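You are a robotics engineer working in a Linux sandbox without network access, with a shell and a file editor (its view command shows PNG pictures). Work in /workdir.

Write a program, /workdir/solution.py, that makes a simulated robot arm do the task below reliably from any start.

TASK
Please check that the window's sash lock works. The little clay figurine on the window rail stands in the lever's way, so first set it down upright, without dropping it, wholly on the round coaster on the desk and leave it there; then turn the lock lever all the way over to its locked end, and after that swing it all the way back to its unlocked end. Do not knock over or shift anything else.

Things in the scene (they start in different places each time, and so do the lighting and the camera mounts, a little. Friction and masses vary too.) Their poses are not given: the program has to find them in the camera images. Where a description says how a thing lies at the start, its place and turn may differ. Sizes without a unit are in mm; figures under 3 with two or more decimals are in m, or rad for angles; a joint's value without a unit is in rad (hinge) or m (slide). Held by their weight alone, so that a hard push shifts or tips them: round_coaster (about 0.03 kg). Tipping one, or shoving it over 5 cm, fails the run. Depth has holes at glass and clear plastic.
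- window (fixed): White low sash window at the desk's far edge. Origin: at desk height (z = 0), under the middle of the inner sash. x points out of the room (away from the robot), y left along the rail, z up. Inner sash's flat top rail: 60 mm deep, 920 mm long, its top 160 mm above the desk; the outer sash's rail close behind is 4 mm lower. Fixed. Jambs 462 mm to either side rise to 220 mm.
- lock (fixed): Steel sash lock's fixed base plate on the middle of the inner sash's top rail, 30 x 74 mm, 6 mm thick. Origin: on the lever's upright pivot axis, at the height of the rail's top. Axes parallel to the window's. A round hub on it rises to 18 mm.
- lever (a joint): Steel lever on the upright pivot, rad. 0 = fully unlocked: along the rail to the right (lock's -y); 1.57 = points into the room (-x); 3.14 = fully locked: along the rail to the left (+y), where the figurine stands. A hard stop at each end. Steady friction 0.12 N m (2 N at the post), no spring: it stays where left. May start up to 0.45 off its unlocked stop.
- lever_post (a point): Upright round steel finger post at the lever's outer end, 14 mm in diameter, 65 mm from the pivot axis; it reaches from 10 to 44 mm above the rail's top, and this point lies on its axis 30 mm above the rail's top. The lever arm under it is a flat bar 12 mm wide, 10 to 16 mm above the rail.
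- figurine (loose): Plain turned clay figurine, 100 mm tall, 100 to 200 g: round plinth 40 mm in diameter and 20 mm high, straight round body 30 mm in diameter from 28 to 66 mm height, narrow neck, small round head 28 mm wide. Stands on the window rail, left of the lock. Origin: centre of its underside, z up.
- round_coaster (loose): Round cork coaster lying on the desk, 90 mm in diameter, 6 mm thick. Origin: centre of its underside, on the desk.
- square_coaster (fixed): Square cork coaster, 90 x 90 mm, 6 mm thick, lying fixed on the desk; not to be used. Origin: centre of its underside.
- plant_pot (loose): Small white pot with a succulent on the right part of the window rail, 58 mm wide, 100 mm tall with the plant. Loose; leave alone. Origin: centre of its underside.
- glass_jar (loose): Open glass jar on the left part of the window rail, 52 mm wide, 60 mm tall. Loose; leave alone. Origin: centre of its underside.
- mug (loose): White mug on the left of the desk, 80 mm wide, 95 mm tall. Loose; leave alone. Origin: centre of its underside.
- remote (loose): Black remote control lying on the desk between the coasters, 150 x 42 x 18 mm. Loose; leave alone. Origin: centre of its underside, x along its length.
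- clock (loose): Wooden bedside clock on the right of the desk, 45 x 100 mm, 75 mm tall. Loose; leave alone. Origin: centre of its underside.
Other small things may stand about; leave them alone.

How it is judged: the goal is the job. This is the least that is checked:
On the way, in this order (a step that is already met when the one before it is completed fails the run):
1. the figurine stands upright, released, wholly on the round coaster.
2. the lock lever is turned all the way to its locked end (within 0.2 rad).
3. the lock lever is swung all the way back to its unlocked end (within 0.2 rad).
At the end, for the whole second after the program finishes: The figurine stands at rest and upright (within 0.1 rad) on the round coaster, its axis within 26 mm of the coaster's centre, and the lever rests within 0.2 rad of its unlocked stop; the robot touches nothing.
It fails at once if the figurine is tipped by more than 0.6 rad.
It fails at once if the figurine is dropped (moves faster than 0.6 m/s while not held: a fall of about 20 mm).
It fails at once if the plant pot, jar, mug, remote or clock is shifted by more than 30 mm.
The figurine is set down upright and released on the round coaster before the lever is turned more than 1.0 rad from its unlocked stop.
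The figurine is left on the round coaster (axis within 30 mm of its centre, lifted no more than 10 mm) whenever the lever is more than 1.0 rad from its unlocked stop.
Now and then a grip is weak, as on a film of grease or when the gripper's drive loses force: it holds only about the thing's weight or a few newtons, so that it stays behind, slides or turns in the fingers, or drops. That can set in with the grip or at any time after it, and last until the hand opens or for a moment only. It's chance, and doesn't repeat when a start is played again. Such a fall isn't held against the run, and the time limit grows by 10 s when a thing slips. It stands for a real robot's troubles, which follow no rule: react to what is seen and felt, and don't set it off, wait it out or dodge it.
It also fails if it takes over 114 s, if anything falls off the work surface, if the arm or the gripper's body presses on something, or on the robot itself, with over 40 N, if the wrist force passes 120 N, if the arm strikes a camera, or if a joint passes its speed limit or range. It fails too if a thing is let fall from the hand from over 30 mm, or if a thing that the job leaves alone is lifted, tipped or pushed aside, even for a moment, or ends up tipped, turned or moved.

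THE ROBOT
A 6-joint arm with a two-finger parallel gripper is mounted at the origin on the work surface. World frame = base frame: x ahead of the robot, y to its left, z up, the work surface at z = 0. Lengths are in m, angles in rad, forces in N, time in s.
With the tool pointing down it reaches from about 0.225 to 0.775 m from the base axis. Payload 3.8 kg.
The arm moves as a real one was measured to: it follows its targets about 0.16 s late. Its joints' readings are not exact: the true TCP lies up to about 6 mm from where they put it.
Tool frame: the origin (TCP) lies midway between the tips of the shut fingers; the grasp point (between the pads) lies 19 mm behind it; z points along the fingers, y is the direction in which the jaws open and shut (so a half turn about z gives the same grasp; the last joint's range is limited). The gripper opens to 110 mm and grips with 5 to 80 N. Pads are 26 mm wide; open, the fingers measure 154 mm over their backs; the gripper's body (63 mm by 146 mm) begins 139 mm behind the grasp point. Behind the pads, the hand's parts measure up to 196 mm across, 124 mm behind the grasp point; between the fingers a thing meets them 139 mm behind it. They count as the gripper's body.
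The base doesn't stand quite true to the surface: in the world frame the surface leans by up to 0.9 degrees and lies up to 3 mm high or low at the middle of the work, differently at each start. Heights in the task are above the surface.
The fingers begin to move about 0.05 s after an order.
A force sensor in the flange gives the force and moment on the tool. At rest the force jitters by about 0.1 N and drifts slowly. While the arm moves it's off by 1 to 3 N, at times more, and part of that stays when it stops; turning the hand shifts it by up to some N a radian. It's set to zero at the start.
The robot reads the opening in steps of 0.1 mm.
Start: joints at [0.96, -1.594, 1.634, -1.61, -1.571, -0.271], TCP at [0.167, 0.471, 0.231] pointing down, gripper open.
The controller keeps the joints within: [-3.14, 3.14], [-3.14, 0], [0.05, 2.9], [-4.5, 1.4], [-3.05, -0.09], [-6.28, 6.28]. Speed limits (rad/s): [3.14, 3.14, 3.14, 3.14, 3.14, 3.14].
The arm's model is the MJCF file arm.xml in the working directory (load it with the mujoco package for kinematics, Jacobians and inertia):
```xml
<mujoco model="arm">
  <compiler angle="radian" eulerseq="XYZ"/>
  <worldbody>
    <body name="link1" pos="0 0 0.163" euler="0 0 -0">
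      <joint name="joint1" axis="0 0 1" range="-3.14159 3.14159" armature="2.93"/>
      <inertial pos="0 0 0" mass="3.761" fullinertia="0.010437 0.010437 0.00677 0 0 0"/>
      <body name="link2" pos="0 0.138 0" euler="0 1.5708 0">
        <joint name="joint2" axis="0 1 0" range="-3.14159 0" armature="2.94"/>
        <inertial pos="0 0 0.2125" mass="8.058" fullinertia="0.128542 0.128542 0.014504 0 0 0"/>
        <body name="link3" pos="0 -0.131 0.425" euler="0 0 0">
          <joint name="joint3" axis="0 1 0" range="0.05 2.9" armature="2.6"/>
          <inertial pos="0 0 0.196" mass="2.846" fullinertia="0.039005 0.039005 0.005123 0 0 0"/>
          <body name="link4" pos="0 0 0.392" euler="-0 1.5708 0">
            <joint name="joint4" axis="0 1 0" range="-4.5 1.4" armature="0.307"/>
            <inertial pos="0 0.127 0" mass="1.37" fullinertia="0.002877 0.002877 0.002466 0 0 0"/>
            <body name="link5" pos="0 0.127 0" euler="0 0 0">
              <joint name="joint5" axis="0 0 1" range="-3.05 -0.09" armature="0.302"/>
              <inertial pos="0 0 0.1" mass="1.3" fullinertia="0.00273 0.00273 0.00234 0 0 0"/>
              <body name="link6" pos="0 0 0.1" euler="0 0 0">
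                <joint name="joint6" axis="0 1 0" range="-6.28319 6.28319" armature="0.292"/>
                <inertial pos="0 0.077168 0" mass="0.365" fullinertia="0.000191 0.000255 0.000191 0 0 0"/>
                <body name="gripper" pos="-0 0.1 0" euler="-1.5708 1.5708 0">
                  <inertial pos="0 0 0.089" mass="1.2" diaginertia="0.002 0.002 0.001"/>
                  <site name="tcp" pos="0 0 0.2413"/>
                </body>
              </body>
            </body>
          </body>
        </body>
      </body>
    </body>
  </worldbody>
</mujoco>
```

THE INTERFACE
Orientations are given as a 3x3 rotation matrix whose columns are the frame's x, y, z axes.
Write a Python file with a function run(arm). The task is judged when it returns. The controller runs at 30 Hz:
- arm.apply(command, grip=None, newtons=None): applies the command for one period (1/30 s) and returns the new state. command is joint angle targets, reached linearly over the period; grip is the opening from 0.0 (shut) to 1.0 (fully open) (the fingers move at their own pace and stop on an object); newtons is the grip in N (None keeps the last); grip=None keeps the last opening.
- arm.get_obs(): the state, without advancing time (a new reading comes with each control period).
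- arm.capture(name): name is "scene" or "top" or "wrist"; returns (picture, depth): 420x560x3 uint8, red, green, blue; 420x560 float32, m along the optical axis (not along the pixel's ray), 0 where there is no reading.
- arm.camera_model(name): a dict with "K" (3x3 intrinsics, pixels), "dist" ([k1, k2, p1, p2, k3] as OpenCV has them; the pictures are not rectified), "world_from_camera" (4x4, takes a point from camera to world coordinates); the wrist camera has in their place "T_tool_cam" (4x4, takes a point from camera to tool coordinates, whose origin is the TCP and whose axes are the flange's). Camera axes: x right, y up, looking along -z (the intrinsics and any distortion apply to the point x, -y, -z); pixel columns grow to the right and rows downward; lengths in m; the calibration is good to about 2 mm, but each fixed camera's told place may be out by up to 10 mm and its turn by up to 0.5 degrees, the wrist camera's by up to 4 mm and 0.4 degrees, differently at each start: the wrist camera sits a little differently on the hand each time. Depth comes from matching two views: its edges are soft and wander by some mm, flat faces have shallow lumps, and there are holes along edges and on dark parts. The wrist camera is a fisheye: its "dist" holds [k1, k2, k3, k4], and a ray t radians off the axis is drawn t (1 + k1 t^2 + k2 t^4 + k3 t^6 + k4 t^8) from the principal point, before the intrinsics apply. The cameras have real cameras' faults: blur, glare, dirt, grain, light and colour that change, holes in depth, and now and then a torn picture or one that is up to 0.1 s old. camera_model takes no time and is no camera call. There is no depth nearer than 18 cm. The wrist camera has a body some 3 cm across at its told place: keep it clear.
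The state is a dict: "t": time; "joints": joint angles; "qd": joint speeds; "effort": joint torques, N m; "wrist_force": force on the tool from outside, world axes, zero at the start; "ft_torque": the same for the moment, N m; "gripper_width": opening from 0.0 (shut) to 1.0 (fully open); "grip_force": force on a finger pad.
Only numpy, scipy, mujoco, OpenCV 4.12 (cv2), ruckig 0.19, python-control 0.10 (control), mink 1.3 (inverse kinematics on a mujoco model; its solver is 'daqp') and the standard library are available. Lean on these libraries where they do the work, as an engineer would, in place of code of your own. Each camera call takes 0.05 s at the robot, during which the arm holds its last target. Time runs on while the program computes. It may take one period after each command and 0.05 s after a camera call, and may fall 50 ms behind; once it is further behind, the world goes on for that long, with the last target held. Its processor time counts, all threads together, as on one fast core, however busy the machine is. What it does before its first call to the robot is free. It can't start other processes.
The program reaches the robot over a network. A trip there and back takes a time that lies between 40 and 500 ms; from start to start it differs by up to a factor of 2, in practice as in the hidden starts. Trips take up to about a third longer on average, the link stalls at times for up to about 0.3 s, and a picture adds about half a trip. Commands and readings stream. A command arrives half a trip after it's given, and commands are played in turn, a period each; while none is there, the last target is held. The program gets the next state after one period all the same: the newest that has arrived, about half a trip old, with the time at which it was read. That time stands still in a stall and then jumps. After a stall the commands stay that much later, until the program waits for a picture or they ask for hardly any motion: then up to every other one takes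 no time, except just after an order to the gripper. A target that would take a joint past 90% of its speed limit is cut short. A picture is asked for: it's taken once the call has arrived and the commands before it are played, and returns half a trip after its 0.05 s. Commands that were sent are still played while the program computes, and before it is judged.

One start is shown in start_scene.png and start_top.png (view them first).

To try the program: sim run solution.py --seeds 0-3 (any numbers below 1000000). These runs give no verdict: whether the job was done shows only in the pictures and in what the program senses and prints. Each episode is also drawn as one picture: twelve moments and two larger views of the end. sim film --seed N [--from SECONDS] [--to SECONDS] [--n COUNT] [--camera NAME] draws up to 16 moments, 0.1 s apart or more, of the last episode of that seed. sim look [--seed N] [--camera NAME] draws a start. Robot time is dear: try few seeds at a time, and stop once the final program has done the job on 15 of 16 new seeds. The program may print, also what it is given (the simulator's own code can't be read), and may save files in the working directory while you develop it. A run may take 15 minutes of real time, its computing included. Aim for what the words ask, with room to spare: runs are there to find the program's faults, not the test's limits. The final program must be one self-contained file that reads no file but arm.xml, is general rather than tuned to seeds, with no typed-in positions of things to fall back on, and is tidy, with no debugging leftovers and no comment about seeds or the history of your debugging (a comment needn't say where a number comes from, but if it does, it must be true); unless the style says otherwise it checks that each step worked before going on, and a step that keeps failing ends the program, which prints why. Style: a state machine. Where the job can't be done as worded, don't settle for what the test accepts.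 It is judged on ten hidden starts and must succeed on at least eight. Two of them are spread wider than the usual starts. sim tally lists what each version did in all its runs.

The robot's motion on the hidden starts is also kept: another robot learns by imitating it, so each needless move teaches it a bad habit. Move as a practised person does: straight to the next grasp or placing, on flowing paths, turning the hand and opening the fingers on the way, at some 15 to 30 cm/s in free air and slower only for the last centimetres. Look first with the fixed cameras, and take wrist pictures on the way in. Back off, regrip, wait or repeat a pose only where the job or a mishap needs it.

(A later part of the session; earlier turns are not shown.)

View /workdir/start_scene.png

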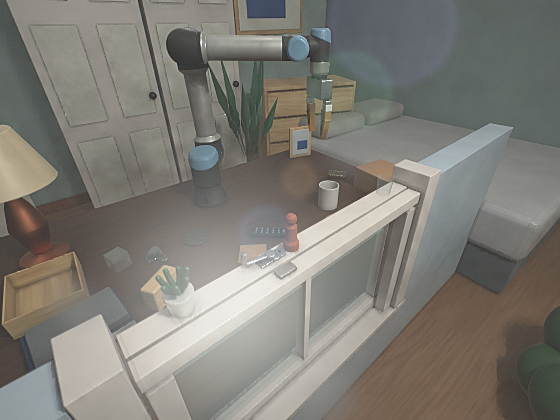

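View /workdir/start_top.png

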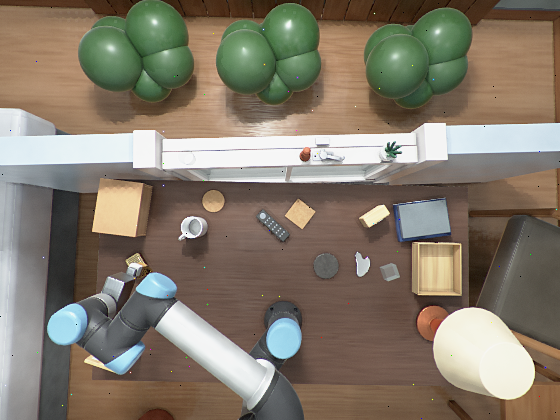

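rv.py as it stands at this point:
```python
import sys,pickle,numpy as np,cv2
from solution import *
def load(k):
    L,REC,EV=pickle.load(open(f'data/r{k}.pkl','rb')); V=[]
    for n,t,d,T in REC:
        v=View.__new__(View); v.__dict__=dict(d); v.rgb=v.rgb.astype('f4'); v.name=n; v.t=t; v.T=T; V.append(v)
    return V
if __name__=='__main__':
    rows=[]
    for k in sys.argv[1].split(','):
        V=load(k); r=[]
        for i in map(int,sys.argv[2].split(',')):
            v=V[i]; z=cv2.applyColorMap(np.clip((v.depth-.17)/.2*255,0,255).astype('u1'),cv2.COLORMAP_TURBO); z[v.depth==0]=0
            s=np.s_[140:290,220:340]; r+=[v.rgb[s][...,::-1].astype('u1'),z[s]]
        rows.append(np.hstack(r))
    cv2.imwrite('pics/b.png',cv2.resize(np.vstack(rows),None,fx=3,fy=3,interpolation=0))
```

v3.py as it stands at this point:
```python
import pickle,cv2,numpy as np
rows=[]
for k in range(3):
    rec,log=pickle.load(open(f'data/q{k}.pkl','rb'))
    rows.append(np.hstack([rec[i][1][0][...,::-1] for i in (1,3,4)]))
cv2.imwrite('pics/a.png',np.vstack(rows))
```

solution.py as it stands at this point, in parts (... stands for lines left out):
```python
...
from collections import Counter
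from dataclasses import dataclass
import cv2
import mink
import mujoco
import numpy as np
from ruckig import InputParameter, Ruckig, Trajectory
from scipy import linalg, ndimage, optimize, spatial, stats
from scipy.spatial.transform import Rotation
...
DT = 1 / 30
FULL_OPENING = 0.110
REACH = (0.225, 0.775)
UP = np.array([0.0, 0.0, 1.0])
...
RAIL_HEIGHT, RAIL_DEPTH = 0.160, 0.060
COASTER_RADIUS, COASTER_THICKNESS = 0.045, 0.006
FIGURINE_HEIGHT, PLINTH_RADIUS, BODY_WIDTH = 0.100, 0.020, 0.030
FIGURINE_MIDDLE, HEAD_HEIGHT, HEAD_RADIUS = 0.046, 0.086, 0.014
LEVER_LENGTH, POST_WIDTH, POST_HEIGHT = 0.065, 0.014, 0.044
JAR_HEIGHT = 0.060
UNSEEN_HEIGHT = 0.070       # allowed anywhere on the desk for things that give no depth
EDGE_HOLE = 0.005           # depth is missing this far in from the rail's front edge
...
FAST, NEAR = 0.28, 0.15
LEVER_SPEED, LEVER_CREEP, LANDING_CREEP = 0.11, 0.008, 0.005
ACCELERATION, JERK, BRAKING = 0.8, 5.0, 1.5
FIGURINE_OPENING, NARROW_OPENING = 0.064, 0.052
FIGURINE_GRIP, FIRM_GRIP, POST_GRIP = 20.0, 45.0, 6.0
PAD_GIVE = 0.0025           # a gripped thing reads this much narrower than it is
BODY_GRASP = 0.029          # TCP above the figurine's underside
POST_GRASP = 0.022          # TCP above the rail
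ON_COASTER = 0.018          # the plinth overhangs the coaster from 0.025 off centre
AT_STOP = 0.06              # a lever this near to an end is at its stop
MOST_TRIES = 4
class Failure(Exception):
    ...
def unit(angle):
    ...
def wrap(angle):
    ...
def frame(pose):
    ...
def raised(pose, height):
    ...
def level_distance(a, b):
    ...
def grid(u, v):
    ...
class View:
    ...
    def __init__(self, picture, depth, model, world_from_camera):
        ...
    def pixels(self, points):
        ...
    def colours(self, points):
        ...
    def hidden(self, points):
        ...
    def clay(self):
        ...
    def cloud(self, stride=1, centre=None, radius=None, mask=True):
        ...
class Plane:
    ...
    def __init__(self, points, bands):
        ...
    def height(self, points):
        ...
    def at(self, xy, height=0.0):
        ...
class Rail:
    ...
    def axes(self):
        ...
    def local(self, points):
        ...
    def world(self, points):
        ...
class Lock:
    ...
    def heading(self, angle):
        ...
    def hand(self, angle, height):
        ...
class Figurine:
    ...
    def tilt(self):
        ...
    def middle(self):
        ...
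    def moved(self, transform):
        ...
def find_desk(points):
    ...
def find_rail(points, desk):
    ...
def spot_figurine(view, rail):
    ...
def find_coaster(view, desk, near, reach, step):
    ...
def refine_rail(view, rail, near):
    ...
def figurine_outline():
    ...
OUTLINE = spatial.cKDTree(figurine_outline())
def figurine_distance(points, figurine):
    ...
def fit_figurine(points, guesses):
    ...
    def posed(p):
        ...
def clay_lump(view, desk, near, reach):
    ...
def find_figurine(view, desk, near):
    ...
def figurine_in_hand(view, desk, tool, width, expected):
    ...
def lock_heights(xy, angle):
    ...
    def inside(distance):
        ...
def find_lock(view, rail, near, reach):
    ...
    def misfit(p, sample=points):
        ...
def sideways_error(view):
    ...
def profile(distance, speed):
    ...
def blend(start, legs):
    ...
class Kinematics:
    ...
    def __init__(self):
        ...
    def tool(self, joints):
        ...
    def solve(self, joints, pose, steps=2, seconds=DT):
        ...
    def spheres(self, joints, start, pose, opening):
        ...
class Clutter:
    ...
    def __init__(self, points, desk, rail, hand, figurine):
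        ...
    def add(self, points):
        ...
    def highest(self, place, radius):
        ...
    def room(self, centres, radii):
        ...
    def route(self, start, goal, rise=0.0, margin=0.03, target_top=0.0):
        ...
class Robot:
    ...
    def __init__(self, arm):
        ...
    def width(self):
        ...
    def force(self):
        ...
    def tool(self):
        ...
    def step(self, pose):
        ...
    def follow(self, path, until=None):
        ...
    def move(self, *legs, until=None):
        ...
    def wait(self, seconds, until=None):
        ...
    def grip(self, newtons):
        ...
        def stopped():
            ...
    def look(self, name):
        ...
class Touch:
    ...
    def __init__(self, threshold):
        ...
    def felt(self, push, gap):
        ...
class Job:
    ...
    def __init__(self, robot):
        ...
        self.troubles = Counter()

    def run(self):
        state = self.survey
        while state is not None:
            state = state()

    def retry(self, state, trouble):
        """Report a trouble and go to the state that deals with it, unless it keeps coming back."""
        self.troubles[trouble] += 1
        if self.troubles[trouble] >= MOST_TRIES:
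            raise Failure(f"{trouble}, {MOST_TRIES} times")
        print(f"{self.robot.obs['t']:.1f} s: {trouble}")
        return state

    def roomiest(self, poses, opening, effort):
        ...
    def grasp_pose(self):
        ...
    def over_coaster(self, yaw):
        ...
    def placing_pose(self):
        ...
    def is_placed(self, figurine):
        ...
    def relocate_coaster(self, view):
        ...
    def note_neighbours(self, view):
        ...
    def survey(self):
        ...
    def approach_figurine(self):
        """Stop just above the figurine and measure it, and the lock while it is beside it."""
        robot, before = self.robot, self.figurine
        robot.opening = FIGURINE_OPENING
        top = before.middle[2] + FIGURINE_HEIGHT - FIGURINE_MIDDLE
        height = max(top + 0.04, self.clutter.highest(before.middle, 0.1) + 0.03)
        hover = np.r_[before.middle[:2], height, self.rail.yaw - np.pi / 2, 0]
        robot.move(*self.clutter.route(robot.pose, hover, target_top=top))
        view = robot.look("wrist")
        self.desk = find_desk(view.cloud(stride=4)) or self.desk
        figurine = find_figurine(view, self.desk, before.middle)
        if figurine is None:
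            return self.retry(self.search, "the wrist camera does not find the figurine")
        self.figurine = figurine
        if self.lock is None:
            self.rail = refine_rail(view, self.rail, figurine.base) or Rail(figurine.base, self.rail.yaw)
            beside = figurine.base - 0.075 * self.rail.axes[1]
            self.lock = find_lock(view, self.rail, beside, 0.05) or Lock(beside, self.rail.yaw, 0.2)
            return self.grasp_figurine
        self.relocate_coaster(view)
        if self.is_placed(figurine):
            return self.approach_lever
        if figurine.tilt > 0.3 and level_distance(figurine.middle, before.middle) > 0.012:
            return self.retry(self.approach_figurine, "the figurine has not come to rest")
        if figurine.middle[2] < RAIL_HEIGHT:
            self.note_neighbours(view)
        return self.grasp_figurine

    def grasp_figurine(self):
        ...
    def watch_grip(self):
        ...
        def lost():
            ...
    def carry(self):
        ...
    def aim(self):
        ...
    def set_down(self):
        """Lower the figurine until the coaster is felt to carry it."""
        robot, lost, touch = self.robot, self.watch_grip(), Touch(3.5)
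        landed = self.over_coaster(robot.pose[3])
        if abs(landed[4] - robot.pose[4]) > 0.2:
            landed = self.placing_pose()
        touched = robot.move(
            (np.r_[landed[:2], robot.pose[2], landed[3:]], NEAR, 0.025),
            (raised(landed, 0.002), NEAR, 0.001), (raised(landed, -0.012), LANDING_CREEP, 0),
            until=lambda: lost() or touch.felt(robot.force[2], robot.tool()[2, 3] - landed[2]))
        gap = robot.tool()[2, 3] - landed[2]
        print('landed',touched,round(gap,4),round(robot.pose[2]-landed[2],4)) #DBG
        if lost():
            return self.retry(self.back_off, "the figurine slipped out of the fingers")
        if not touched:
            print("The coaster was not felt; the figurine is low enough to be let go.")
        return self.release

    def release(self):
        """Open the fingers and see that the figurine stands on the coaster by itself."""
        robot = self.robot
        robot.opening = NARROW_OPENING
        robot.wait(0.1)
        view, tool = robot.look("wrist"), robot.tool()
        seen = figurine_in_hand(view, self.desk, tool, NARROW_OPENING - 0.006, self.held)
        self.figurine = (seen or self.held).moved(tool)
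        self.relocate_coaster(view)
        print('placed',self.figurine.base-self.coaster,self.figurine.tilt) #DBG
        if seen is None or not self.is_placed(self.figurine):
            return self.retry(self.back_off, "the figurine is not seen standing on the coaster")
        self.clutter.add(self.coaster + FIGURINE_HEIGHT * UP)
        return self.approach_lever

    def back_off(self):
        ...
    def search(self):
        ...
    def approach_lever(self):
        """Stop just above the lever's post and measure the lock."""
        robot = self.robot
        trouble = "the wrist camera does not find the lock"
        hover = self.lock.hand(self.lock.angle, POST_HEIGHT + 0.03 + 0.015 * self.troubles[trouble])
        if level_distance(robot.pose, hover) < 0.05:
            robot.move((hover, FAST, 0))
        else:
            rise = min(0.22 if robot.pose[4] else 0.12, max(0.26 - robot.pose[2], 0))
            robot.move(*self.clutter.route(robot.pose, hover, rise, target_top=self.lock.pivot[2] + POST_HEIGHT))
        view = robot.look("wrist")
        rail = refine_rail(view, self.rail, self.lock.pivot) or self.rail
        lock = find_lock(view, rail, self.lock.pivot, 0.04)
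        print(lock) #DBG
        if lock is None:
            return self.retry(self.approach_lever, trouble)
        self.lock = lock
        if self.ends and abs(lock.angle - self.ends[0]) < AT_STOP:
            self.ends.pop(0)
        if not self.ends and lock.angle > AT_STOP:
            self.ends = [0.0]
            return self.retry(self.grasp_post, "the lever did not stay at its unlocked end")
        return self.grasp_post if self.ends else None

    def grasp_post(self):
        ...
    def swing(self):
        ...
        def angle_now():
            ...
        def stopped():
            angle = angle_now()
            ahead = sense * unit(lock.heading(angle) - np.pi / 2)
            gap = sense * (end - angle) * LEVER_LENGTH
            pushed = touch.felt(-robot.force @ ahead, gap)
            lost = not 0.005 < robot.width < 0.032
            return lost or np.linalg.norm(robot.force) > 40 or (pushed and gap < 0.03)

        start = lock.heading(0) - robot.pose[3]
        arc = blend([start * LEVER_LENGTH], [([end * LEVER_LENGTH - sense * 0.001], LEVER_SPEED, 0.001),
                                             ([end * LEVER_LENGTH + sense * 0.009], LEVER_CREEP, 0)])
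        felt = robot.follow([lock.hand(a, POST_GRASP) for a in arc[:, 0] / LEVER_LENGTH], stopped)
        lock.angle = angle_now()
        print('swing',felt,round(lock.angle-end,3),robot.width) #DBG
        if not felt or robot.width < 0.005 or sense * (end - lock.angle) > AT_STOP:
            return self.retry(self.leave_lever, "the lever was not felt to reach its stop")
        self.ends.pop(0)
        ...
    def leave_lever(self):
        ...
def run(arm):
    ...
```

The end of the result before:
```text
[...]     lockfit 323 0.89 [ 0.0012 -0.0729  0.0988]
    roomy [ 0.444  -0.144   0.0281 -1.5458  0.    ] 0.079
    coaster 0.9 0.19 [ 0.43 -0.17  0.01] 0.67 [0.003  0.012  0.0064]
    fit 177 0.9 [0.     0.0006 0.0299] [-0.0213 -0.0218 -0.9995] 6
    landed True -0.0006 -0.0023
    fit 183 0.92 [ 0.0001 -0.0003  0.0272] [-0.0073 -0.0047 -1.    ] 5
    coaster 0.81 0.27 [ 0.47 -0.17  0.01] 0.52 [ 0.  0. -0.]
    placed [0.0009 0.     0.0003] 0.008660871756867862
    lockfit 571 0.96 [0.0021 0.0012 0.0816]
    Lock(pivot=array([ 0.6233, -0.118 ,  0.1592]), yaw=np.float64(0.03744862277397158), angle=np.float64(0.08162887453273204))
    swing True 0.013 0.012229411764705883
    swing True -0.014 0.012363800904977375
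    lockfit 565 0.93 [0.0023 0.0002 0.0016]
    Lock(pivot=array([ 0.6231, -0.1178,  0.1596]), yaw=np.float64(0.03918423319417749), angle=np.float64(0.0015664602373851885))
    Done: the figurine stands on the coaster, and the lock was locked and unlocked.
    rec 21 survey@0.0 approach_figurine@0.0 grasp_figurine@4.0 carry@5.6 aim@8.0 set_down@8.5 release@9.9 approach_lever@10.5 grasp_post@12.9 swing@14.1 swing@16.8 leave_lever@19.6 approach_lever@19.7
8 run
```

```bash
cd /workdir; cat > pl2.py <<'E'
import sys,pickle,numpy as np,matplotlib; matplotlib.use('Agg'); import matplotlib.pyplot as plt
import mujoco
m=mujoco.MjModel.from_xml_path('arm.xml');d=mujoco.MjData(m)
def fk(q):
    d.qpos[:]=q; mujoco.mj_kinematics(m,d); return d.site_xpos[0].copy(),d.site_xmat[0].reshape(3,3).copy()
ks=range(17,25)
fig,ax=plt.subplots(8,3,figsize=(20,16),width_ratios=[3,3,1.3])
for j,k in enumerate(ks):
    L,REC,EV=pickle.load(open(f'data/r{k}.pkl','rb'))
    t=np.array([l[0] for l in L]); F=[fk(l[2]) for l in L]; P=np.array([f[0] for f in F])
    ok=np.diff(t)>1e-6
    ax[j,0].plot(t[1:][ok],np.linalg.norm(np.diff(P,axis=0),axis=1)[ok]/np.diff(t)[ok]); ax[j,0].set_ylim(0,.5)
    ax[j,1].plot(t,[f[1].T@l[3] for f,l in zip(F,L)]); ax[j,2].plot(P[:,0],P[:,2]); ax[j,2].set_aspect(1)
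    for a in ax[j]: a.grid()
plt.tight_layout();plt.savefig('pics/a.png',dpi=85)
E
python pl2.py
```

View /workdir/pics/a.png

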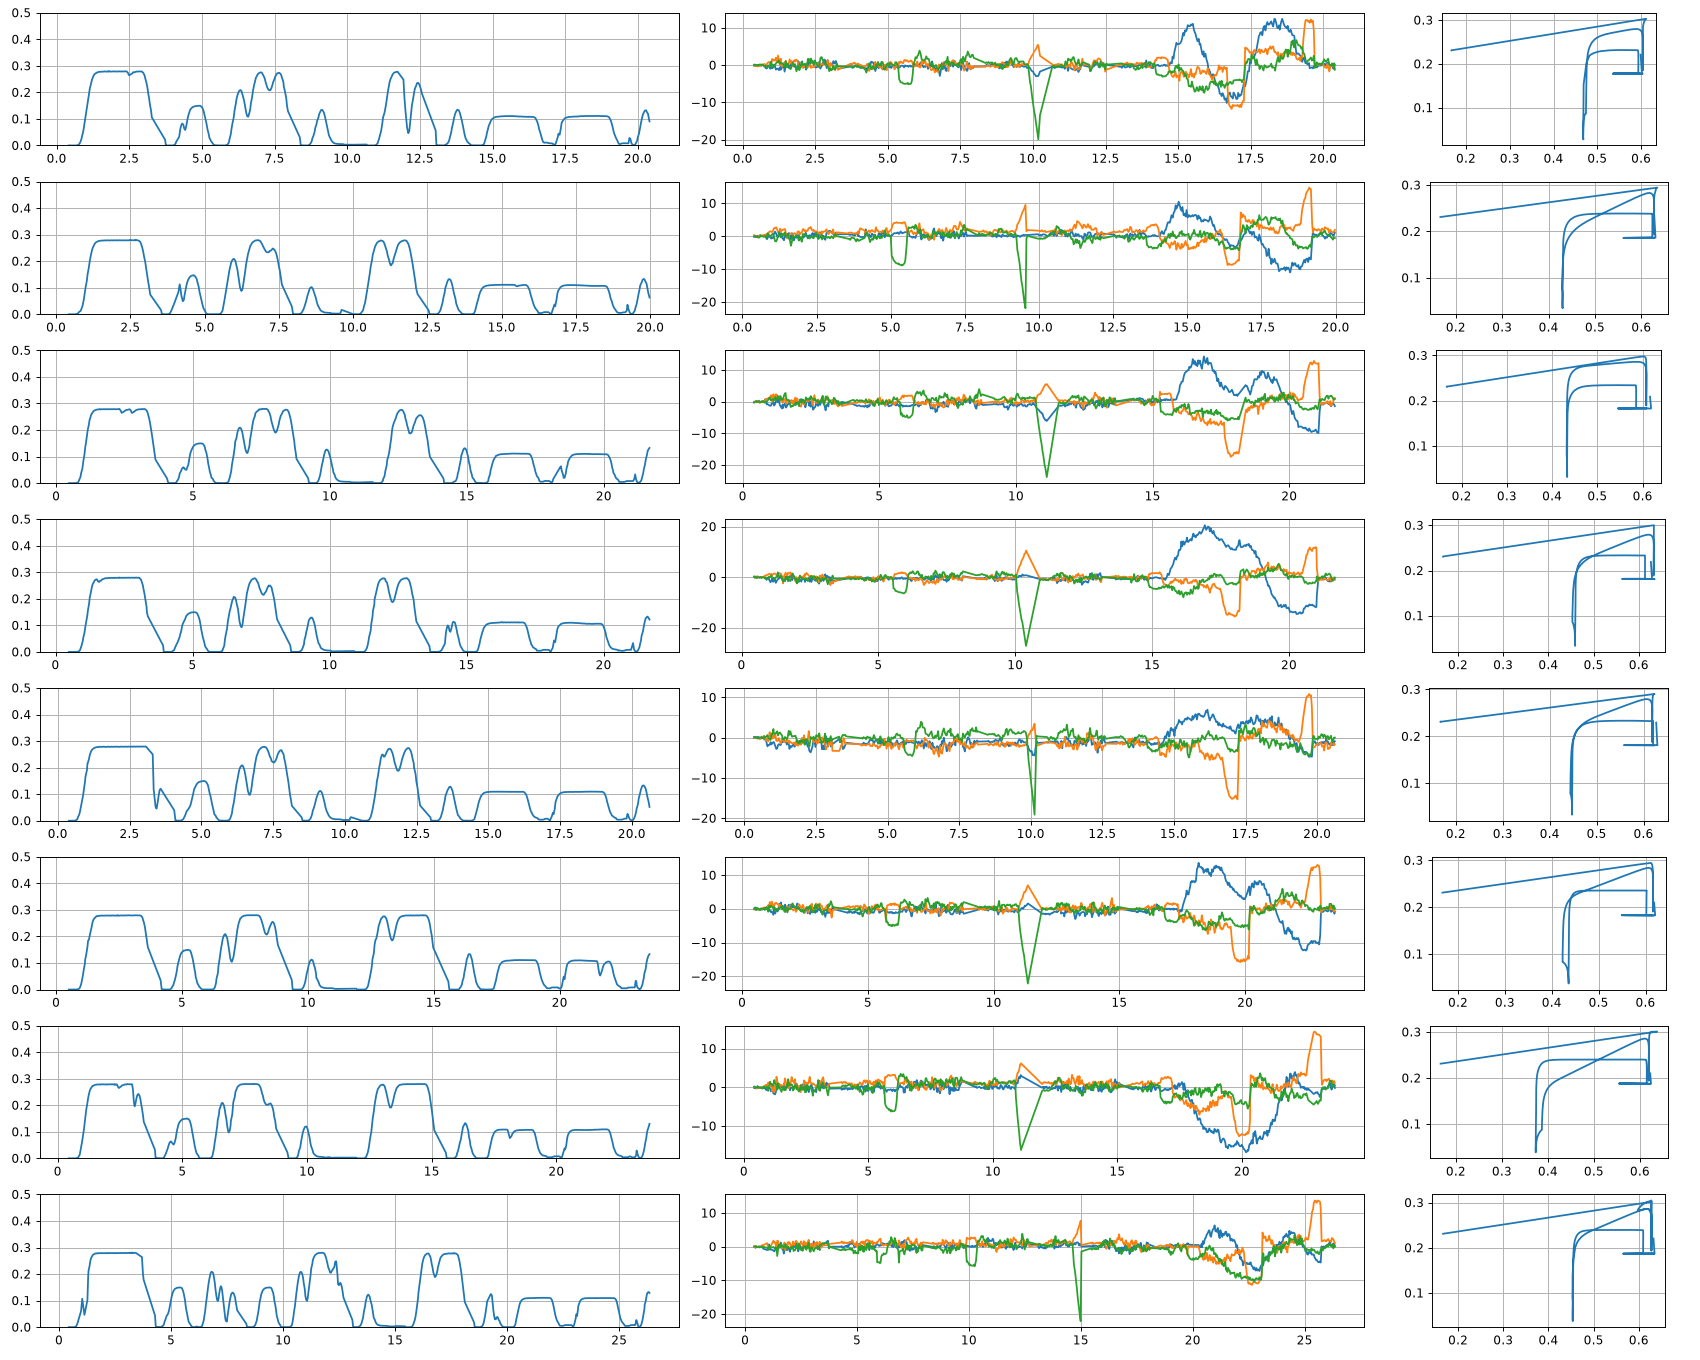

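```bash
cd /workdir; cp solution.py dbg_solution.py; sed -i '/#DBG/d' solution.py; python - <<'E'
exec(open('ed.py').read())
rep("        gap = robot.tool()[2, 3] - landed[2]\n","")
rep('''        self.clutter.add(self.coaster + FIGURINE_HEIGHT * UP)
''','''        self.report(f"the figurine stands {1000 * level_distance(self.figurine.base, self.coaster):.0f} mm"
                    " from the coaster's centre")
        self.clutter.add(self.coaster + FIGURINE_HEIGHT * UP)
''')
rep('''        print(f"{self.robot.obs['t']:.1f} s: {trouble}")
''','''        self.report(trouble)
''')
rep('''    def retry(self''','''    def report(self, news):
        print(f"{self.robot.obs['t']:.1f} s: {news}")

    def retry(self''')
rep('print("The coaster was not felt; the figurine is low enough to be let go.")','self.report("the coaster was not felt, but the figurine is low enough to be let go")')
rep('''        self.ends.pop(0)
        return self.swing if''','''        self.report(f"the lever met its stop at {lock.angle:.2f} rad")
        self.ends.pop(0)
        return self.swing if''')
rep('''        self.lock = lock
''','''        self.lock = lock
        self.report(f"the lever is seen at {lock.angle:.2f} rad")
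''')
rep('''        if self.is_placed(figurine):
            return self.approach_lever
''','''        if self.is_placed(figurine):
            self.clutter.add(self.coaster + FIGURINE_HEIGHT * UP)
            return self.approach_lever
''')
rep('''            robot.move(*self.clutter.route(robot.pose, hover, rise, target_top=self.lock.pivot[2] + POST_HEIGHT))
''','''            post_top = self.lock.pivot[2] + POST_HEIGHT
            robot.move(*self.clutter.route(robot.pose, hover, rise, target_top=post_top))
''')
save()
E
python -m pyflakes solution.py 2>&1 | head; awk 'length>118' solution.py; sed -n '1,/^# -* motion/p' solution.py; sim run solution.py --seeds 200-207
```

```text
"""Move the figurine to the round coaster, then lock and unlock the sash lock.

The fixed cameras give a rough layout, a wrist picture on the way in to each
grasp or placing makes it exact, and the wrist force tells when the figurine
has landed and when the lever has met a stop.  Units are m, rad, N and s.
A hand pose is the TCP's (x, y, z), the heading of the tool's x axis (yaw) and
the turn about the jaws' axis (pitch, zero with the fingers pointing down).
"""
from collections import Counter
from dataclasses import dataclass

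import cv2
import mink
import mujoco
import numpy as np
from ruckig import InputParameter, Ruckig, Trajectory
from scipy import linalg, ndimage, optimize, spatial, stats
from scipy.spatial.transform import Rotation

cv2.setNumThreads(1)

DT = 1 / 30
FULL_OPENING = 0.110
REACH = (0.225, 0.775)
UP = np.array([0.0, 0.0, 1.0])

# The things.
RAIL_HEIGHT, RAIL_DEPTH = 0.160, 0.060
COASTER_RADIUS, COASTER_THICKNESS = 0.045, 0.006
FIGURINE_HEIGHT, PLINTH_RADIUS, BODY_WIDTH = 0.100, 0.020, 0.030
FIGURINE_MIDDLE, HEAD_HEIGHT, HEAD_RADIUS = 0.046, 0.086, 0.014
LEVER_LENGTH, POST_WIDTH, POST_HEIGHT = 0.065, 0.014, 0.044

JAR_HEIGHT = 0.060
UNSEEN_HEIGHT = 0.070       # allowed anywhere on the desk for things that give no depth
EDGE_HOLE = 0.005           # depth is missing this far in from the rail's front edge

# The handling.
FAST, NEAR = 0.28, 0.15
LEVER_SPEED, LEVER_CREEP, LANDING_CREEP = 0.11, 0.008, 0.005
ACCELERATION, JERK, BRAKING = 0.8, 5.0, 1.5
FIGURINE_OPENING, NARROW_OPENING = 0.064, 0.052
FIGURINE_GRIP, FIRM_GRIP, POST_GRIP = 20.0, 45.0, 6.0
PAD_GIVE = 0.0025           # a gripped thing reads this much narrower than it is
BODY_GRASP = 0.029          # TCP above the figurine's underside
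POST_GRASP = 0.022          # TCP above the rail
ON_COASTER = 0.018          # the plinth overhangs the coaster from 0.025 off centre
AT_STOP = 0.06              # a lever this near to an end is at its stop
MOST_TRIES = 4


class Failure(Exception):
    """The job cannot go on; the message says why."""


def unit(angle):
    return np.array([np.cos(angle), np.sin(angle), 0.0])


def wrap(angle):
    return (angle + np.pi) % (2 * np.pi) - np.pi


def frame(pose):
    """The tool's 4 x 4 frame at a hand pose."""
    ahead, (c, s) = unit(pose[3]), unit(pose[4])[:2]
    result = np.eye(4)
    result[:3] = np.c_[c * ahead + s * UP, unit(pose[3] - np.pi / 2), s * ahead - c * UP, pose[:3]]
    return result


def raised(pose, height):
    return pose + np.array([0, 0, height, 0, 0])


def level_distance(a, b):
    return np.linalg.norm(a[..., :2] - b[..., :2], axis=-1)


def grid(u, v):
    return np.stack(np.meshgrid(u, v, indexing="ij"), axis=-1)


# ---------------------------------------------------------------- perception

class View:
    """A colour and depth picture, and the place in the world it was taken from."""

    def __init__(self, picture, depth, model, world_from_camera):
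        self.rgb = cv2.medianBlur(picture, 3).astype(np.float32)
        self.K, self.dist = np.asarray(model["K"]), np.asarray(model["dist"])
        self.fisheye = "T_tool_cam" in model
        self.axes = world_from_camera[:3, :3] * [1, -1, -1]
        self.eye = world_from_camera[:3, 3]
        self.depth = depth

    def pixels(self, points):
        local = (points - self.eye) @ self.axes
        x, y = np.moveaxis(local[..., :2] / np.maximum(local[..., 2:], 1e-3), -1, 0)
        r2, k = x * x + y * y + 1e-12, self.dist
        if self.fisheye:
            t = np.arctan(np.sqrt(r2))
            scale = t * np.polyval([*k[::-1], 1], t * t) / np.sqrt(r2)
        else:
            scale = np.polyval([k[4], k[1], k[0], 1], r2)
        return (x * scale * self.K[0, 0] + self.K[0, 2],
                y * scale * self.K[1, 1] + self.K[1, 2])

    def colours(self, points):
        """The colours seen towards a 2-D array of world points."""
        u, v = self.pixels(points)
        return cv2.remap(self.rgb, u.astype(np.float32), v.astype(np.float32), cv2.INTER_LINEAR)

    def hidden(self, points):
        """Which of a 2-D array of world points have something in front of them."""
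        u, v = self.pixels(points)
        filled = cv2.medianBlur(self.depth, 3)
        seen = cv2.remap(filled, u.astype(np.float32), v.astype(np.float32), cv2.INTER_NEAREST)
        ahead = (points - self.eye) @ self.axes[:, 2] - seen
        if self.fisheye:            # the hand is too near to give any depth
            return ahead > 0.012
        return (ahead > 0.035) & (seen > 0)

    def clay(self):
        """The pixels in clay-red patches; wood, cork and the fingers are more yellow than red."""
        red, green, blue = cv2.split(self.rgb)
        mask = np.uint8(red - green > np.maximum(green - blue, 6))
        return cv2.morphologyEx(mask, cv2.MORPH_OPEN, np.ones((3, 3))) > 0

    def cloud(self, stride=1, centre=None, radius=None, mask=True):
        """World points from the depth, optionally only those in a cube or of some pixels."""
        wanted = np.zeros(self.depth.shape, bool)
        rows = columns = slice(None, None, stride)
        if centre is not None:
            corners = np.array(np.meshgrid(*[[-1, 0, 1]] * 3)).reshape(3, -1).T
            columns, rows = (slice(max(int(p.min()), 0), max(int(p.max()), 0), stride)
                             for p in self.pixels(centre + radius * corners))
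        wanted[rows, columns] = True
        v, u = np.nonzero(wanted & (self.depth > 0) & mask)
        if len(u) == 0:
            return np.zeros((0, 3))
        undistort = cv2.fisheye.undistortPoints if self.fisheye else cv2.undistortPoints
        rays = undistort(np.c_[u, v].astype(float)[:, None], self.K, self.dist)[:, 0]
        points = self.eye + (np.c_[rays, np.ones(len(u))] * self.depth[v, u, None]) @ self.axes.T
        return points if centre is None else points[np.abs(points - centre).max(axis=1) < radius]


class Plane:
    """A nearly level plane, fitted with ever tighter bands round it."""

    def __init__(self, points, bands):
        rows = np.c_[points[:, :2], np.ones(len(points))]
        self.coefficients = np.array([0, 0, np.median(points[:, 2])])
        for band in bands:
            near = np.abs(self.height(points)) < band
            self.coefficients = np.linalg.lstsq(rows[near], points[near, 2], rcond=None)[0]

    def height(self, points):
        return points[..., 2] - points[..., :2] @ self.coefficients[:2] - self.coefficients[2]

    def at(self, xy, height=0.0):
        z = xy[..., :2] @ self.coefficients[:2] + self.coefficients[2] + height
        return np.concatenate([xy[..., :2], z[..., None]], axis=-1)


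@dataclass
class Rail:
    """The inner sash's top: a point on its middle line and the heading out of the room."""
    origin: np.ndarray
    yaw: float

    @property
    def axes(self):
        return np.array([unit(self.yaw), unit(self.yaw + np.pi / 2), UP])

    def local(self, points):
        return (points - self.origin) @ self.axes.T

    def world(self, points):
        return self.origin + points @ self.axes


@dataclass
class Lock:
    """The pivot on the rail's top, the window's heading and the lever's angle."""
    pivot: np.ndarray
    yaw: float
    angle: float

    def heading(self, angle):
        return self.yaw - np.pi / 2 - angle

    def hand(self, angle, height):
        """The hand pose over the post, the jaws closing along the post's path."""
        heading = self.heading(angle)
        return np.r_[self.pivot + LEVER_LENGTH * unit(heading) + height * UP, heading, 0]


@dataclass
class Figurine:
    """The centre of its underside and the direction of its axis."""
    base: np.ndarray
    axis: np.ndarray

    @property
    def tilt(self):
        return np.arccos(np.clip(self.axis[2], -1, 1))

    @property
    def middle(self):
        return self.base + FIGURINE_MIDDLE * self.axis

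    def moved(self, transform):
        return Figurine(transform[:3, :3] @ self.base + transform[:3, 3], transform[:3, :3] @ self.axis)


def find_desk(points):
    low = points[(np.abs(points[:, 2]) < 0.04) & (points[:, 0] > 0)
                 & (np.hypot(points[:, 0], points[:, 1]) < 0.7)]
    return Plane(low, (0.02, 0.012, 0.008)) if len(low) > 300 else None


def find_rail(points, desk):
    """The long strip that the two sashes' rails make at their height above the desk."""
    level = points[(np.abs(desk.height(points) - RAIL_HEIGHT) < 0.015)
                   & (points[:, 0] > 0.3) & (np.abs(points[:, 1]) < 0.4)]
    if len(level) < 200:
        return None
    width, strips = 0.095, []
    for yaw in np.arange(-0.5, 0.5, 0.005):
        across = np.sort(level @ unit(yaw))
        counts = np.searchsorted(across, across + width) - np.arange(len(across))
        strips.append((counts.max(), yaw, across[counts.argmax()]))
    count, yaw, edge = max(strips)
    if count < 0.6 * len(level):
        return None
    return Rail(desk.at((edge + RAIL_DEPTH / 2 - EDGE_HOLE) * unit(yaw), RAIL_HEIGHT), yaw)


def spot_figurine(view, rail):
    """Where on the rail a fixed camera sees a narrow, upright, clay-red thing."""
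    step = 0.003
    places = grid(np.arange(-0.03, 0.03, step), np.arange(-0.45, 0.45, step))
    places = rail.world(np.pad(places, [(0, 0), (0, 0), (0, 1)]))
    rgb = np.array([view.colours(places + h * UP) for h in (0.012, 0.035, 0.06, HEAD_HEIGHT)])
    red = ndimage.uniform_filter(rgb[..., 0] - rgb[..., 1], (1, 7, 7))
    beside = np.maximum(np.roll(red, 14, axis=2), np.roll(red, -14, axis=2))
    score = (red - beside).mean(axis=0)
    best = np.unravel_index(score.argmax(), score.shape)
    return places[best] if score[best] > 6 else None


def find_coaster(view, desk, near, reach, step):
    """The round cork coaster within reach of a point: where the colour edges face one centre.

    Only the edges' directions count, so glare and shade matter little, and a
    square scores about half of what a disc does.
    """
    span = np.arange(-1, 1, step / (reach + 0.05)) * (reach + 0.05)
    places = desk.at(grid(near[0] + span, near[1] + span), COASTER_THICKNESS)
    cork = view.colours(places) @ np.float32([1.1, 0.1, -1.0])
    rise = [ndimage.gaussian_filter(cork, max(0.002 / step, 1), order) for order in ((1, 0), (0, 1))]
    seen = np.float32(~view.hidden(places))
    facing = np.arctan2(rise[1], rise[0])
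    clearness = seen * np.hypot(*rise) / np.hypot(np.hypot(*rise), 400 * step)

    half = round(0.05 / step)
    offsets = grid(*[np.arange(-half, half + 1) * step] * 2)
    radius = np.linalg.norm(offsets, axis=-1) + 1e-9
    ring = np.exp(-0.5 * ((radius - COASTER_RADIUS) / 0.0015) ** 2)
    ring /= ring.sum()
    inward = np.arctan2(-offsets[..., 1], -offsets[..., 0])
    share = cv2.filter2D(seen, -1, ring)
    score = sum(cv2.filter2D(clearness * wave(k * facing), -1, ring * wave(k * inward)) / 2
                for k in (1, 5) for wave in (np.cos, np.sin))
    score /= np.maximum(share, 0.4 if view.fisheye else 0.9)
    score *= (level_distance(places, near) < reach) & (places[..., 0] > 0.1)
    best = np.unravel_index(score.argmax(), score.shape)
    return places[best] if score[best] > 0.65 else None


def refine_rail(view, rail, near):
    """The rail's height and front edge from a wrist picture taken above it."""
    points = view.cloud(centre=near, radius=0.2)
    local = rail.local(points)
    top = points[(np.abs(local[:, 0]) < 0.018) & (np.abs(local[:, 2]) < 0.025)]
    if len(top) < 200:
        return None
    along = rail.local(top)[:, 1]
    slope, level = stats.siegelslopes(*np.c_[top[:, 2], along][::len(top) // 150].T)
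    flat = local[(np.abs(points[:, 2] - level - slope * local[:, 1]) < 0.003)
                 & (np.abs(local[:, 0]) < 0.07)]
    cells = np.floor(flat[:, 1] / 0.012)
    edge = np.array([flat[cells == c][flat[cells == c, 0].argmin()] for c in np.unique(cells)])
    if len(edge) < 8:
        return None
    skew, front = stats.siegelslopes(edge[:, 0], edge[:, 1])
    y = rail.local(near)[1]
    origin = rail.world(np.array([front + skew * y + RAIL_DEPTH / 2 - EDGE_HOLE, y, 0]))
    origin[2] = level + slope * y
    return Rail(origin, rail.yaw - np.arctan(skew))


def figurine_outline():
    """Closely spaced (radius, height) points on the figurine's outline."""
    head = [(HEAD_RADIUS * np.cos(a), HEAD_HEIGHT + HEAD_RADIUS * np.sin(a))
            for a in np.linspace(-0.9, np.pi / 2, 12)]
    corners = np.array([(0, 0), (PLINTH_RADIUS, 0), (PLINTH_RADIUS, 0.020), (BODY_WIDTH / 2, 0.028),
                        (BODY_WIDTH / 2, 0.066), (0.009, 0.072), *head])
    length = np.r_[0, np.cumsum(np.linalg.norm(np.diff(corners, axis=0), axis=1))]
    even = np.arange(0, length[-1], 0.0002)
    return np.c_[np.interp(even, length, corners[:, 0]), np.interp(even, length, corners[:, 1])]


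OUTLINE = spatial.cKDTree(figurine_outline())


def figurine_distance(points, figurine):
    height = (points - figurine.base) @ figurine.axis
    radius = np.linalg.norm(points - figurine.base - np.outer(height, figurine.axis), axis=1)
    return OUTLINE.query(np.c_[radius, height])[0]


def fit_figurine(points, guesses):
    """Fit the figurine's shape to depth points, starting from the most promising guess.

    Returns the figurine and the share of the points that lie on it.
    """
    if len(points) < 60:
        return None, 0.0
    points = points[::len(points) // 200 + 1]
    guess = min(guesses, key=lambda g: np.minimum(figurine_distance(points, g), 0.008).sum())
    sideways = linalg.null_space(guess.axis[None])

    def posed(p):
        axis = guess.axis + sideways @ p[3:] / FIGURINE_MIDDLE
        axis /= np.linalg.norm(axis)
        return Figurine(guess.middle + p[:3] - FIGURINE_MIDDLE * axis, axis)

    fit = optimize.least_squares(lambda p: figurine_distance(points, posed(p)), np.zeros(5),
                                 loss="soft_l1", f_scale=0.001, x_scale=0.005, ftol=1e-3, max_nfev=25)
    return posed(fit.x), np.mean(fit.fun < 0.0025)


def clay_lump(view, desk, near, reach):
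    """The points of the largest clay-red lump that rises from the desk or rail near a point."""
    points = view.cloud(centre=near, radius=reach, mask=view.clay())
    height, distance = desk.height(points), np.hypot(points[:, 0], points[:, 1])
    points = points[(height > (0.011 if view.fisheye else 0.02)) & (height < RAIL_HEIGHT + FIGURINE_HEIGHT + 0.015)
                    & (distance > REACH[0]) & (distance < REACH[1])]
    if len(points) < 15:
        return None
    tree = spatial.cKDTree(points)
    seeds = points[::len(points) // 300 + 1]
    centre = seeds[tree.query_ball_point(seeds, 0.03, return_length=True).argmax()]
    around = points[tree.query_ball_point(centre, 0.09)]
    cells = np.floor((around - centre) / 0.008).astype(int) + 12
    filled = np.zeros((25, 25, 25), bool)
    filled[tuple(cells.T)] = True
    labels, _ = ndimage.label(ndimage.binary_dilation(filled), np.ones((3, 3, 3)))
    lump = around[labels[tuple(cells.T)] == labels[12, 12, 12]]
    return lump if len(lump) >= 15 else None


def find_figurine(view, desk, near):
    """The figurine, standing or lying, in a wrist picture taken from above it."""
    if near[2] > RAIL_HEIGHT:       # on the rail its height tells it, whatever the light
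        points = view.cloud(centre=near, radius=0.075)
        lump = points[(desk.height(points) > RAIL_HEIGHT + 0.021) & (level_distance(points, near) < 0.055)]
    else:
        lump = clay_lump(view, desk, near, 0.1)
    if lump is None or len(lump) < 60:
        return None
    head = np.median(lump[lump[:, 2] >= np.percentile(lump[:, 2], 85)], axis=0)
    fits = [fit_figurine(lump, [Figurine(head - height * UP, UP) for height in (0.097, 0.085, 0.07)])]
    if fits[0][1] < 0.75 or fits[0][0].tilt > 0.15:
        centre = lump.mean(axis=0)
        lengthwise = np.linalg.svd(lump - centre, full_matrices=False)[2][0]
        fits += [fit_figurine(lump, [Figurine(centre - 0.011 * UP - along * axis, axis)
                                     for along in np.arange(0.025, 0.08, 0.005)])
                 for axis in (lengthwise, -lengthwise)]
    figurine, share = max(fits, key=lambda fit: fit[1])
    return figurine if share > 0.65 else None


def figurine_in_hand(view, desk, tool, width, expected):
    """The figurine between the fingers, in the tool frame; it may have slid or turned there."""
    points = view.cloud(centre=tool[:3, 3], radius=0.11)
    points = (points[desk.height(points) > COASTER_THICKNESS + 0.005] - tool[:3, 3]) @ tool[:3, :3]
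    points = points[(np.abs(points[:, 1]) < width / 2 - 0.003) & (np.abs(points[:, 0]) < 0.07)]
    guesses = []
    for turn in np.linspace(-0.9, 0.9, 13):
        rotation = Rotation.from_rotvec([0, turn, 0])
        for slide in np.arange(-0.01, 0.065, 0.007):
            pad = np.array([0, 0, -0.015])
            guesses.append(Figurine(pad + rotation.apply(expected.base - slide * expected.axis - pad),
                                    rotation.apply(expected.axis)))
    figurine, share = fit_figurine(points, guesses)
    return figurine if share > 0.65 else None


def lock_heights(xy, angle):
    """The lock's height above the rail at points in the lock's frame, edges softened."""
    def inside(distance):
        return np.clip(0.5 - distance / 0.003, 0, 1)

    x, y = xy[..., 0], xy[..., 1]
    along = -x * np.sin(angle) - y * np.cos(angle)
    aside = x * np.cos(angle) - y * np.sin(angle)
    plate = inside(np.maximum(np.abs(x) - 0.015, np.abs(y) - 0.037))
    hub = inside(np.hypot(x, y) - 0.014)
    arm = inside(np.maximum(np.abs(aside) - 0.006, np.abs(along - LEVER_LENGTH / 2) - LEVER_LENGTH / 2))
    post = inside(np.hypot(along - LEVER_LENGTH, aside) - POST_WIDTH / 2)
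    return np.max([0.006 * plate, 0.018 * hub, 0.016 * arm, POST_HEIGHT * post], axis=0)


def find_lock(view, rail, near, reach):
    """Fit the lock's shape to the wrist depth, its pivot within reach of a point."""
    points = rail.local(view.cloud(centre=near, radius=reach + 0.08))
    points = points[(points[:, 0] < 0.022) & (points[:, 0] > -0.085)
                    & (points[:, 2] > -0.004) & (points[:, 2] < POST_HEIGHT + 0.005)]
    tall = points[points[:, 2] > POST_HEIGHT - 0.012, :2]
    if len(tall) < 5:
        return None

    def misfit(p, sample=points):
        return lock_heights(sample[:, :2] - p[:2], p[2]) - sample[:, 2]

    # Each tall point may be the post, and puts the pivot a lever's length from it.
    sample, guesses = points[::len(points) // 600 + 1], []
    middle = rail.local(near)[1]
    for post in np.unique(np.round(tall / 0.004), axis=0) * 0.004:
        for angle in np.arange(-0.1, np.pi + 0.11, 0.05):
            pivot = post + LEVER_LENGTH * np.array([np.sin(angle), np.cos(angle)])
            if abs(pivot[0]) < 0.010 and abs(pivot[1] - middle) < reach:
                guesses.append(np.r_[pivot, angle])
    if not guesses:
        return None
    start = min(guesses, key=lambda p: np.minimum(np.abs(misfit(p, sample)), 0.01).sum())
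    fit = optimize.least_squares(misfit, start, loss="cauchy", f_scale=0.003, x_scale=[0.01, 0.01, 0.15])
    lever = lock_heights(points[:, :2] - fit.x[:2], fit.x[2]) > 0.012
    if lever.sum() < 60 or np.mean(np.abs(fit.fun[lever]) < 0.005) < 0.65:
        return None
    return Lock(rail.world(np.r_[fit.x[:2], 0]), rail.yaw, fit.x[2])


def sideways_error(view):
    """How far off centre the two open fingers appear, in a view placed in the tool frame."""
    points = view.cloud(centre=np.zeros(3), radius=0.07)
    tips = points[(np.abs(points[:, 0] + 0.01) < 0.007) & (points[:, 2] > -0.04) & (points[:, 2] < -0.01), 1]
    left, right = tips[tips > 0.02], tips[tips < -0.02]
    if min(len(left), len(right)) < 8:
        return 0.0
    return np.clip((np.median(left) + np.median(right)) / 2, -0.005, 0.005)


# -------------------------------------------------------------------- motion
seed 200: ran (22.53 s, 0.09 s of it while the program computed)
  peaks (forces smoothed over 0.04 s; joint_speed as a share of its limit): {'wrist_N': 19.46, 'joint_speed': 0.6}
  printed:
    10.3 s: the figurine stands 0 mm from the coaster's centre
    12.9 s: the lever is seen at 0.12 rad
    16.9 s: the lever met its stop at 3.16 rad
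    19.8 s: the lever met its stop at -0.01 rad
    21.1 s: the lever is seen at 0.00 rad
    Done: the figurine stands on the coaster, and the lock was locked and unlocked.
seed 201: ran (21.59 s, 0.07 s of it while the program computed)
  peaks (forces smoothed over 0.04 s; joint_speed as a share of its limit): {'wrist_N': 22.41, 'joint_speed': 0.6}
  printed:
    10.0 s: the figurine stands 1 mm from the coaster's centre
    12.5 s: the lever is seen at 0.36 rad
    16.0 s: the lever met its stop at 3.12 rad
    18.8 s: the lever met its stop at 0.00 rad
    20.2 s: the lever is seen at 0.03 rad
    Done: the figurine stands on the coaster, and the lock was locked and unlocked.
seed 202: ran (22.85 s, 0.24 s of it while the program computed)
  peaks (forces smoothed over 0.04 s; joint_speed as a share of its limit): {'wrist_N': 24.1, 'joint_speed': 0.6}
  printed:
    10.6 s: the figurine stands 1 mm from the coaster's centre
    13.5 s: the lever is seen at 0.01 rad
    17.4 s: the lever met its stop at 3.15 rad
    20.1 s: the lever met its stop at -0.00 rad
    21.5 s: the lever is seen at 0.01 rad
    Done: the figurine stands on the coaster, and the lock was locked and unlocked.
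seed 203: ran (23.53 s, 0.07 s of it while the program computed)
  peaks (forces smoothed over 0.04 s; joint_speed as a share of its limit): {'wrist_N': 21.56, 'joint_speed': 0.6}
  printed:
    10.6 s: the figurine stands 1 mm from the coaster's centre
    13.7 s: the lever is seen at 0.02 rad
    17.7 s: the lever met its stop at 3.14 rad
    20.7 s: the lever met its stop at -0.01 rad
    22.1 s: the lever is seen at 0.01 rad
    Done: the figurine stands on the coaster, and the lock was locked and unlocked.
seed 204: ran (25.55 s, 0.21 s of it while the program computed)
  peaks (forces smoothed over 0.04 s; joint_speed as a share of its limit): {'wrist_N': 27.94, 'joint_speed': 0.6}
  printed:
    11.9 s: the figurine stands 1 mm from the coaster's centre
    15.6 s: the lever is seen at 0.28 rad
    19.7 s: the lever met its stop at 3.15 rad
    22.6 s: the lever met its stop at -0.02 rad
    24.1 s: the lever is seen at 0.00 rad
    Done: the figurine stands on the coaster, and the lock was locked and unlocked.
seed 205: ran (28.77 s, 0.3 s of it while the program computed)
  peaks (forces smoothed over 0.04 s; joint_speed as a share of its limit): {'wrist_N': 25.36, 'joint_speed': 0.6}
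  printed:
    7.0 s: the figurine slipped out of the fingers
    16.3 s: the figurine stands 0 mm from the coaster's centre
    18.8 s: the lever is seen at 0.41 rad
    22.8 s: the lever met its stop at 3.15 rad
    25.7 s: the lever met its stop at -0.00 rad
    27.3 s: the lever is seen at 0.02 rad
    Done: the figurine stands on the coaster, and the lock was locked and unlocked.
seed 206: ran (22.02 s, 0.17 s of it while the program computed)
  peaks (forces smoothed over 0.04 s; joint_speed as a share of its limit): {'wrist_N': 19.61, 'joint_speed': 0.6}
  printed:
    10.6 s: the figurine stands 1 mm from the coaster's centre
    12.9 s: the lever is seen at 0.33 rad
    16.6 s: the lever met its stop at 3.14 rad
    19.3 s: the lever met its stop at 0.00 rad
    20.6 s: the lever is seen at 0.01 rad
    Done: the figurine stands on the coaster, and the lock was locked and unlocked.
seed 207: ran (23.21 s, 0.1 s of it while the program computed)
  peaks (forces smoothed over 0.04 s; joint_speed as a share of its limit): {'wrist_N': 18.7, 'joint_speed': 0.6}
  printed:
    11.2 s: the figurine stands 2 mm from the coaster's centre
    13.7 s: the lever is seen at 0.12 rad
    17.5 s: the lever met its stop at 3.15 rad
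    20.4 s: the lever met its stop at -0.03 rad
    21.8 s: the lever is seen at 0.01 rad
    Done: the figurine stands on the coaster, and the lock was locked and unlocked.
seed 200 drawn, picture: /workdir/pics/film_49_200.png
seed 201 drawn, picture: /workdir/pics/film_49_201.png
seed 202 drawn, picture: /workdir/pics/film_49_202.png
seed 203 drawn, picture: /workdir/pics/film_49_203.png
seed 204 drawn, picture: /workdir/pics/film_49_204.png
seed 205 drawn, picture: /workdir/pics/film_49_205.png
seed 206 drawn, picture: /workdir/pics/film_49_206.png
seed 207 drawn, picture: /workdir/pics/film_49_207.png
8 run
```

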